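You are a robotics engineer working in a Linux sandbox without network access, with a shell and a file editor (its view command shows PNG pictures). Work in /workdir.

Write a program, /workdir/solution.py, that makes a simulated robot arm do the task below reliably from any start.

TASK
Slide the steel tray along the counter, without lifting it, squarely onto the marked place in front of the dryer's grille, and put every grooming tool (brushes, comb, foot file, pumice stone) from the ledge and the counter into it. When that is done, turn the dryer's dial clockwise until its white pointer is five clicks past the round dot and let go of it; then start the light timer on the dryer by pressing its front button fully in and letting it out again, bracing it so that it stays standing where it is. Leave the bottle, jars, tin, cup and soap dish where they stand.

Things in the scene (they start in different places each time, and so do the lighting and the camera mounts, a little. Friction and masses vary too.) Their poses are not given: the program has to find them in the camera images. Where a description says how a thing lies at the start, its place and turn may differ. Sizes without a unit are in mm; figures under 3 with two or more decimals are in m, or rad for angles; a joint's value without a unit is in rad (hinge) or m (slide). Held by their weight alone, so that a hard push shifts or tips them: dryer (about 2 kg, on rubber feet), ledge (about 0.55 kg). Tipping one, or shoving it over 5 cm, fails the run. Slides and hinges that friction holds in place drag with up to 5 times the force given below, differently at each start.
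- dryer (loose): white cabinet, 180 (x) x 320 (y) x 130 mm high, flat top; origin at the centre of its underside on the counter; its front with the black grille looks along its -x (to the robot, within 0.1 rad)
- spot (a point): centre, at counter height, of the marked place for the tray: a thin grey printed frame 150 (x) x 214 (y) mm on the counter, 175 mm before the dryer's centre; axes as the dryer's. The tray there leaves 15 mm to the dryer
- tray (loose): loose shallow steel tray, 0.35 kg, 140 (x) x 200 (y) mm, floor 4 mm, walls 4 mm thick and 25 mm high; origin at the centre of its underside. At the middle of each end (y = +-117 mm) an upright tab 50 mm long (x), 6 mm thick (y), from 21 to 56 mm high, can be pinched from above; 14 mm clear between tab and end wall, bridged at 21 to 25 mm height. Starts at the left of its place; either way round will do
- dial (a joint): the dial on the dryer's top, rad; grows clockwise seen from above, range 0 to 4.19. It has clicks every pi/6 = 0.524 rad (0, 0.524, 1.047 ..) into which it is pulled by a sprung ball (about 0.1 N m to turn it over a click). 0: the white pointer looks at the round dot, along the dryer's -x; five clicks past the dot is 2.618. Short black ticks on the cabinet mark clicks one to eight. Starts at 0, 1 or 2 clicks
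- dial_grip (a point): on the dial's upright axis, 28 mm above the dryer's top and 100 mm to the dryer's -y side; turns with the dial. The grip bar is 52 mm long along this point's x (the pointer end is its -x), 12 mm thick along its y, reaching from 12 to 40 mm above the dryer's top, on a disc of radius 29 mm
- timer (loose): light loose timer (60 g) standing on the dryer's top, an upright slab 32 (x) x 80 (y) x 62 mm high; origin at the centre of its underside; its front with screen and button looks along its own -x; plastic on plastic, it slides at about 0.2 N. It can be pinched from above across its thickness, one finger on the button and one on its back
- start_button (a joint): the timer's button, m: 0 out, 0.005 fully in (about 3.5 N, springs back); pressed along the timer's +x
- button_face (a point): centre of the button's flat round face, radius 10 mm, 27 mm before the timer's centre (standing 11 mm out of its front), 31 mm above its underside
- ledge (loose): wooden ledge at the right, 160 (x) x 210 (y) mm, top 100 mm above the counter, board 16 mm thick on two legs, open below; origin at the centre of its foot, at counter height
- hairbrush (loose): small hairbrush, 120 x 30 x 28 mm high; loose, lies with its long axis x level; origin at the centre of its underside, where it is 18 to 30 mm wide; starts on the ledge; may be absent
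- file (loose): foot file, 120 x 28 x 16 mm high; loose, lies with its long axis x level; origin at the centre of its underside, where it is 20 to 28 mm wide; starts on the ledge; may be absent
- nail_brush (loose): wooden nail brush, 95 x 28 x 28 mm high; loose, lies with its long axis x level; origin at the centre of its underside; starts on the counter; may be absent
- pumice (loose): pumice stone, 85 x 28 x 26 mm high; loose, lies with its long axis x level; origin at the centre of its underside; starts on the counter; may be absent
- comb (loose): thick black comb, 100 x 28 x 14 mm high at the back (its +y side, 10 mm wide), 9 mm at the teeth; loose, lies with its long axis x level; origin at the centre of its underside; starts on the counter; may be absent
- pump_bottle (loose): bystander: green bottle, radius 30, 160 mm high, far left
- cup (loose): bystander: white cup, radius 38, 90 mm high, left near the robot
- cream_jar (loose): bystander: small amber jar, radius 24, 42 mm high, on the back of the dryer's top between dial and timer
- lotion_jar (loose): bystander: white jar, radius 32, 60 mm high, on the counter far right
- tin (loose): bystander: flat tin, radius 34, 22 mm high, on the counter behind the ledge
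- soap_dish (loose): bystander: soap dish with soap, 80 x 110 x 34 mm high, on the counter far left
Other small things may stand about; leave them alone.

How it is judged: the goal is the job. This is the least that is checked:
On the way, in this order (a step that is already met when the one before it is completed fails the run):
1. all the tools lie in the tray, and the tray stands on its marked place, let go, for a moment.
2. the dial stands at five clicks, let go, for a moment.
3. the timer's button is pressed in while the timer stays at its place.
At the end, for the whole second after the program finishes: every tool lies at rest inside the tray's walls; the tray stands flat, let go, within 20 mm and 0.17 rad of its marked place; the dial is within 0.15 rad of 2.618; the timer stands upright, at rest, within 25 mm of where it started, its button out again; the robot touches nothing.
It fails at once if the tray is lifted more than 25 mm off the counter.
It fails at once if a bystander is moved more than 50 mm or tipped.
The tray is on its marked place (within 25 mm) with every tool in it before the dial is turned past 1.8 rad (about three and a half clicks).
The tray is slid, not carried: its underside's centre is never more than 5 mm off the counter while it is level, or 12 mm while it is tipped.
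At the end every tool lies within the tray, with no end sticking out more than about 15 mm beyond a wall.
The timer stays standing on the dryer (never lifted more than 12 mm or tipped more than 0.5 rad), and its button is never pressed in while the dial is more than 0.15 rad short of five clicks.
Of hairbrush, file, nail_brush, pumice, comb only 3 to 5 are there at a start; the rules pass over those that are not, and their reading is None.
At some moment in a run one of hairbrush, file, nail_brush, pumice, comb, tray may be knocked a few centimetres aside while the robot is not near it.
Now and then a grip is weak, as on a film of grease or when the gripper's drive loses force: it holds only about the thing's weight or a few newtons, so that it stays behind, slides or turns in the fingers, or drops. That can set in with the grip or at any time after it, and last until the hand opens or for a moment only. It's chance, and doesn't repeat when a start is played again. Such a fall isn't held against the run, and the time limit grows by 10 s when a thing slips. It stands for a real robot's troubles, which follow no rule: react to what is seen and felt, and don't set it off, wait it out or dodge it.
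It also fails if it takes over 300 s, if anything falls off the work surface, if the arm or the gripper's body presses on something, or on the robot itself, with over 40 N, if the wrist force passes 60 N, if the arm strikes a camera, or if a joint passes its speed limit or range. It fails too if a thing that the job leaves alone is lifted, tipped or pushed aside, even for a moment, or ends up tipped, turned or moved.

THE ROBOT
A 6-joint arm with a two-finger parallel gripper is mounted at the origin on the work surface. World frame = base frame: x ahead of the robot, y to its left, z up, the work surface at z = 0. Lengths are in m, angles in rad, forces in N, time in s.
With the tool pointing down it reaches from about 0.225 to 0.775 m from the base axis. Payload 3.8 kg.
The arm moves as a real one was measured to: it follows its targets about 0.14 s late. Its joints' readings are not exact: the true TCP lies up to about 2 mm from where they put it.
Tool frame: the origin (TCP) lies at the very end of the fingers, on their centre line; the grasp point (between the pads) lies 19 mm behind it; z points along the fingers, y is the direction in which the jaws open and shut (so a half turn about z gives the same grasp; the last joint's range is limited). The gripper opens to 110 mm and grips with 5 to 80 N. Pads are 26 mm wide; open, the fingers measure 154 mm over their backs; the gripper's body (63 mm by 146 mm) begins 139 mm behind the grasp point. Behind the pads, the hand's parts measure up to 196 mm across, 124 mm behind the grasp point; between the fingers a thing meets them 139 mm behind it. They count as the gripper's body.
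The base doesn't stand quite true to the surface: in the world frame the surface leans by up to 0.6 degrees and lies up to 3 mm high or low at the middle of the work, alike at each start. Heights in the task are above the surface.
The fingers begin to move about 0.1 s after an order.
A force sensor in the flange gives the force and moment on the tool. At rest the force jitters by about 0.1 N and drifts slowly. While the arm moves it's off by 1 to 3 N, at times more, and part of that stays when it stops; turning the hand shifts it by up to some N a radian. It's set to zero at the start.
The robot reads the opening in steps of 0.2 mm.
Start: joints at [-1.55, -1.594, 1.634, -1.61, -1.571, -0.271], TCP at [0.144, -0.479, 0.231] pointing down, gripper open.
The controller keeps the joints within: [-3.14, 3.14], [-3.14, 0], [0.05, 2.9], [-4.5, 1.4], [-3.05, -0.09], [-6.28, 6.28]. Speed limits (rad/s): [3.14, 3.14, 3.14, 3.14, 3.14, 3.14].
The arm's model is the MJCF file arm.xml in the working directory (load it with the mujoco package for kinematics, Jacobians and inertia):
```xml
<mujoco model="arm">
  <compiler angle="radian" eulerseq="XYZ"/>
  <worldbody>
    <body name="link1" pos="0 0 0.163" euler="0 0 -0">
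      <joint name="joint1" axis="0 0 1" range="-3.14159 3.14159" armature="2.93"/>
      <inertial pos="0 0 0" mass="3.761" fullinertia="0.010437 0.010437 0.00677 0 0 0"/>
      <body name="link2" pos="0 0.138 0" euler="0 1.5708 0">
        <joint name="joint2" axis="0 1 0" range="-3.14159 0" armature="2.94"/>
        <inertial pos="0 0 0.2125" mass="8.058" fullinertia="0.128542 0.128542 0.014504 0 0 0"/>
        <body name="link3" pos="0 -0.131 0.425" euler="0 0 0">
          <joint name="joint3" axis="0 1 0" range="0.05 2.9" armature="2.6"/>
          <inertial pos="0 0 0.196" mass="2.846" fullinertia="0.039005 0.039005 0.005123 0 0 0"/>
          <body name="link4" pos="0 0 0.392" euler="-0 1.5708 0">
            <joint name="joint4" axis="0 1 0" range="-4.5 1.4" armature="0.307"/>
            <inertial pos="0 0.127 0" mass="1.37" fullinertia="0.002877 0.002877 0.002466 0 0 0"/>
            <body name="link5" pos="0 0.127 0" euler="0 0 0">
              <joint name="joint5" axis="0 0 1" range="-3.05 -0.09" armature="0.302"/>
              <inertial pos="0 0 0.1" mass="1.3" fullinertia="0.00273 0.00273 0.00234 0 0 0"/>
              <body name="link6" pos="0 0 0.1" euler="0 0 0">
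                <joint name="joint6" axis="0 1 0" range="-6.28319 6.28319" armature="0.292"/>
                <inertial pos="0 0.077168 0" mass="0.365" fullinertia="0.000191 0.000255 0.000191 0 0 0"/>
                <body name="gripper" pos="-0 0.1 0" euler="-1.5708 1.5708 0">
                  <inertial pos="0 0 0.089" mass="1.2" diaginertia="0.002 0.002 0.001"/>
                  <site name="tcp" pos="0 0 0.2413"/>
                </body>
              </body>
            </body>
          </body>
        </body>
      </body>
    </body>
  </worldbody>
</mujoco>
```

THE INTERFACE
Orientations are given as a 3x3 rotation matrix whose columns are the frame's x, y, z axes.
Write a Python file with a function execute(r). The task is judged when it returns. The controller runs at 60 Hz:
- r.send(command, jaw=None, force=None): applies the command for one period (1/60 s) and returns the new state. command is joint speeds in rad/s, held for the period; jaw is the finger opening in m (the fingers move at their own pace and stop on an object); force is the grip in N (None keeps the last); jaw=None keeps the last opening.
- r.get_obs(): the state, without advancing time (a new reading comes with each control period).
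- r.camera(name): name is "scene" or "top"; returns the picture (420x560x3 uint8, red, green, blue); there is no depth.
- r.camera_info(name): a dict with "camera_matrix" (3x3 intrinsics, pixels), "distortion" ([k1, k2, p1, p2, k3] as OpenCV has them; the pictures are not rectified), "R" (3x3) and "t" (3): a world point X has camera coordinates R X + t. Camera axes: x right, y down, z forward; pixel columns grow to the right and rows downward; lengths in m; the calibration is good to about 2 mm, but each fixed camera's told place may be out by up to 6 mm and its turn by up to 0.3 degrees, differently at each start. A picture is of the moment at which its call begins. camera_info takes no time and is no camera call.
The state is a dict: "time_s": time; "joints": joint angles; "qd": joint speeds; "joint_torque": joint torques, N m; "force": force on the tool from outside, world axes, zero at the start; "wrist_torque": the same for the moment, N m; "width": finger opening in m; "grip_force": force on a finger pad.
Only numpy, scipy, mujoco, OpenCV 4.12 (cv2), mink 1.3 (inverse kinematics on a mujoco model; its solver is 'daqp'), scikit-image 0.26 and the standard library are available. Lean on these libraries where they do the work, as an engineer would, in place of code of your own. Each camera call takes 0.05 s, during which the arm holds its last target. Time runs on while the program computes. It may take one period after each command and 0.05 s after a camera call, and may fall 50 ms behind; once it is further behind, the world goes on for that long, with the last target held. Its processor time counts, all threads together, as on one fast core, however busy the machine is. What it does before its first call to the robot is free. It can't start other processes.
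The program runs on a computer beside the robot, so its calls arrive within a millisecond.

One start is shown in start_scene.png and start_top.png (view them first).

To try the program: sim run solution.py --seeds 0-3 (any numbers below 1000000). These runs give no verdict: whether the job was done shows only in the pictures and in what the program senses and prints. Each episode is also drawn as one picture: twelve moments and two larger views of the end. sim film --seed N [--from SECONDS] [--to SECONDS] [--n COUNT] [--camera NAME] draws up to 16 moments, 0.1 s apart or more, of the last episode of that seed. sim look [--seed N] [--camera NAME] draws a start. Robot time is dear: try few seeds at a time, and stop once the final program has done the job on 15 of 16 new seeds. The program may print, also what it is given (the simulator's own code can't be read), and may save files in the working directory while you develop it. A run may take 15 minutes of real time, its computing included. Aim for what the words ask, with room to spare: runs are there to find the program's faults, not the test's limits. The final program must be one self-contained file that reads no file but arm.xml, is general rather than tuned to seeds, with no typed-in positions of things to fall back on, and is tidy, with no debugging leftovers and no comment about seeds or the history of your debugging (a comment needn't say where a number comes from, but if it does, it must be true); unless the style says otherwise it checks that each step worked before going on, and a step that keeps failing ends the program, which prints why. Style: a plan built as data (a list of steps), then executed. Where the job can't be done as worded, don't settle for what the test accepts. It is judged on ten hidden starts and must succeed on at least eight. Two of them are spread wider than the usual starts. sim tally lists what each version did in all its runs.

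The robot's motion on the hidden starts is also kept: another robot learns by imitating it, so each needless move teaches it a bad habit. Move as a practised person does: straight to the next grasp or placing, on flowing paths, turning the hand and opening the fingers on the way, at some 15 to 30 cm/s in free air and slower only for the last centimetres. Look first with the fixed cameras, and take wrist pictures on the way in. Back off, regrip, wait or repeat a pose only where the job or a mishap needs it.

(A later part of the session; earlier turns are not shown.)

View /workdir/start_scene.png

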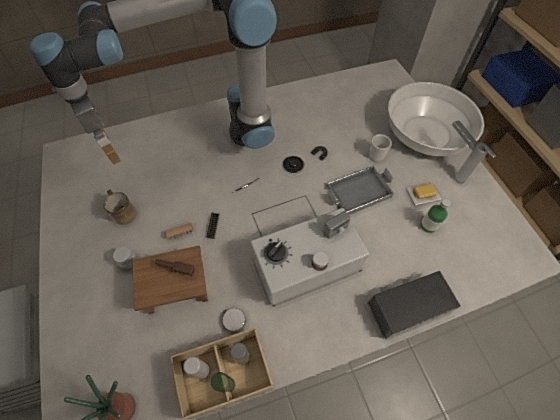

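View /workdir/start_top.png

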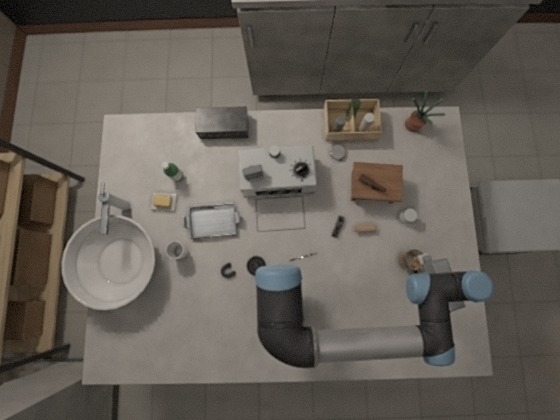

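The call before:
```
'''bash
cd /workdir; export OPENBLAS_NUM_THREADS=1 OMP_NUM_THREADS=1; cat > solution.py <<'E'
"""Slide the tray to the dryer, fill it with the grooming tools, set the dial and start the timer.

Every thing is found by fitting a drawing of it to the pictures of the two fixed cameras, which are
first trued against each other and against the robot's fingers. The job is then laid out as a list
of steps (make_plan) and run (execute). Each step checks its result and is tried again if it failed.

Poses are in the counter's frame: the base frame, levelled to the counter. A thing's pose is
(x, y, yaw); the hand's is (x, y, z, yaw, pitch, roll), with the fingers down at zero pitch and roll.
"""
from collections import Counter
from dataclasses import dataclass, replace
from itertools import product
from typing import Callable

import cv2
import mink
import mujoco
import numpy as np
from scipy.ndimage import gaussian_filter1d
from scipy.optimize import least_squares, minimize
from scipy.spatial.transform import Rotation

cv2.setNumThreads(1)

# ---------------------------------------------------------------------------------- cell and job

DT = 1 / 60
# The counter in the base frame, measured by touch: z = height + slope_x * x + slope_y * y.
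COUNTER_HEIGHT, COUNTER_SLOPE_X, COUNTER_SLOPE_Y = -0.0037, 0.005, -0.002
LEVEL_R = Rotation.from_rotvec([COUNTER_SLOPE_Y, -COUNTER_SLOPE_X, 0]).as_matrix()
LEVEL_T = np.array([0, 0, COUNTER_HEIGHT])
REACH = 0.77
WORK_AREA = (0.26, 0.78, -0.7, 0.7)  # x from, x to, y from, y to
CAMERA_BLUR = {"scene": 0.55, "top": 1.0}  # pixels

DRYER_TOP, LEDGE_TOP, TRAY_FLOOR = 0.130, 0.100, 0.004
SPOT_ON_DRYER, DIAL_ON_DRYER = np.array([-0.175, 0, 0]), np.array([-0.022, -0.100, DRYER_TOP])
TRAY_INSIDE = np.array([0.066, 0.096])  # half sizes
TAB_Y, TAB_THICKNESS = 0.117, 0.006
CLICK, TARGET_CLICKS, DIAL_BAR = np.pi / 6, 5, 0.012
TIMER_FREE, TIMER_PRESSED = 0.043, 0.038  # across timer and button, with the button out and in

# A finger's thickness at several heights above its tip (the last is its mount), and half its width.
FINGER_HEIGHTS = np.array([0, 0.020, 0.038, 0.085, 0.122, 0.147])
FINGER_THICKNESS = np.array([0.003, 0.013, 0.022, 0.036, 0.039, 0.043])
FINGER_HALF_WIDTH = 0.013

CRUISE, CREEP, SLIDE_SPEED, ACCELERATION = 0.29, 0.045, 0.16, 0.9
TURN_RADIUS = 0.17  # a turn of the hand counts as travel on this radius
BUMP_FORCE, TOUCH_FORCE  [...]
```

View /tmp/timer.png

View /tmp/lotion_jar.png

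```text
g000 3.3s clicks 1 timer [0.37 0.  ]  | hair 0.60 s12 o58 t[0. 0.] room 7 | comb 0.54 | pumi 0.70 s0 o56 t[0. 0.] room 6 | nail 0.65 slide the tr
g001 2.9s clicks 0 timer [0.02 0.37]  | file 0.60 s8 o56 t[0. 0.] room 1 | hair 0.58 s12 o58 t[0. 0.] room 7 | comb 0.75 | pumi 0.50 | nail 0.66 slide the tr
g002 3.7s clicks 1 timer [0.02 0.46]  | hair 0.48 s12 o58 t[0. 0.] room 7 | pumi 0.68 s-24 o56 t[0. 0.] room 7 | nail 0.64 slide the tr
g003 3.7s clicks 1 timer [0.39 0.  ]  | file 0.58 s8 o56 t[0. 0.] room 1 | hair 0.51 s12 o58 t[0. 0.] room 7 | comb 0.70 | pumi 0.68 | nail 0.48 s12 o56 t[0. 0.] room 6 slide the tr
g004 5.6s clicks 1 timer [0.   0.19]  | file 0.62 s8 o56 t[0. 0.] room 1 | hair 0.37 s12 o58 t[0. 0.] room 7 | comb 0.75 | pumi 0.63 | nail 0.67 slide the tr
g005 5.3s clicks 1 timer [0.  0.2]  | file 0.61 s8 o56 t[0. 0.] room 1 | hair 0.49 s12 o58 t[0. 0.] room 7 | comb 0.72 | pumi 0.70 slide the tr
g006 3.3s clicks 2 timer [0.59 0.02]  | file 0.52 s8 o56 t[0. 0.] room 1 | hair 0.46 s12 o58 t[0. 0.] room 7 | comb 0.65 | pumi 0.64 | nail 0.69 slide the tr
g007 3.1s clicks 1 timer [0.7 0. ]  | file 0.64 s8 o56 t[0. 0.] room 1 | hair 0.61 s12 o58 t[0. 0.] room 7 | pumi 0.67 | nail 0.58 s-0 o56 t[0.   0.12] room 5 slide the tr
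g008 3.4s clicks 1 timer [0.01 0.56]  | file 0.63 s8 o56 t[0. 0.] room 1 | comb 0.61 | nail 0.67 s-31 o56 t[0.24 0.  ] room 11 slide the tr
g009 3.2s clicks 1 timer [0.03 0.59]  | file 0.53 s8 o56 t[0. 0.] room 1 | comb 0.55 s0 o46 t[0. 0.] room 8 | pumi 0.66 | nail 0.55 slide the tr
g010 3.1s clicks 1 timer [0.88 0.04]  | file 0.56 s8 o56 t[0. 0.] room 1 | hair 0.46 s12 o58 t[0. 0.] room 7 | comb 0.65 | pumi 0.69 | nail 0.52 slide the tr
g011 2.9s clicks 0 timer [0.6 0. ]  | file 0.62 s8 o56 t[0. 0.] room 1 | hair 0.57 s12 o58 t[0. 0.] room 7 | comb 0.68 | pumi 0.69 s-0 o56 t[ 0.   -0.12] room 6 | nail 0.71 s-11 o56 t[-0.12  0.  ] room 7 slide the tr
g012 3.2s clicks 1 timer [0.01 0.43]  | hair 0.50 s12 o58 t[0. 0.] room 7 | comb 0.71 s0 o56 t[0. 0.] room 11 | nail 0.72 slide the tr
g013 3.1s clicks 2 timer [0.01 0.02]  | file 0.47 s8 o56 t[0. 0.] room 1 | hair 0.52 s12 o58 t[0. 0.] room 7 | comb 0.73 s0 o56 t[0. 0.] room 7 | nail 0.65 slide the tr
g014 4.4s clicks 2 timer [0.01 0.03]  | file 0.47 s8 o56 t[0. 0.] room 1 | hair 0.49 s12 o58 t[0. 0.] room 7 | comb 0.64 | pumi 0.65 | nail 0.44 slide the tr
g015 2.6s clicks 0 timer [0.01 0.29]  | file 0.60 s8 o56 t[0. 0.] room 1 | comb 0.72 | pumi 0.71 | nail 0.67 slide the tr
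g016 2.9s clicks 1 timer [0.33 0.  ]  | hair 0.45 s12 o58 t[0. 0.] room 7 | comb 0.67 | pumi 0.68 s-32 o56 t[0. 0.] room 7 | nail 0.74 s-24 o56 t[0. 0.] room 6 slide the tr
g017 3.3s clicks 1 timer [0.58 0.  ]  | file 0.52 s8 o56 t[0. 0.] room 1 | hair 0.57 s12 o58 t[0. 0.] room 7 | comb 0.73 | pumi 0.67 | nail 0.68 slide the tr
g018 3.3s clicks 1 timer [0.85 0.11]  | file 0.53 s8 o56 t[0. 0.] room 1 | hair 0.57 s12 o58 t[0. 0.] room 7 | comb 0.69 | nail 0.72 slide the tr
g019 3.3s clicks 1 timer [0.11 0.02]  | file 0.54 s8 o56 t[0. 0.] room 1 | hair 0.54 s12 o58 t[0. 0.] room 7 | comb 0.69 | pumi 0.63 | nail 0.65 slide the tr
```

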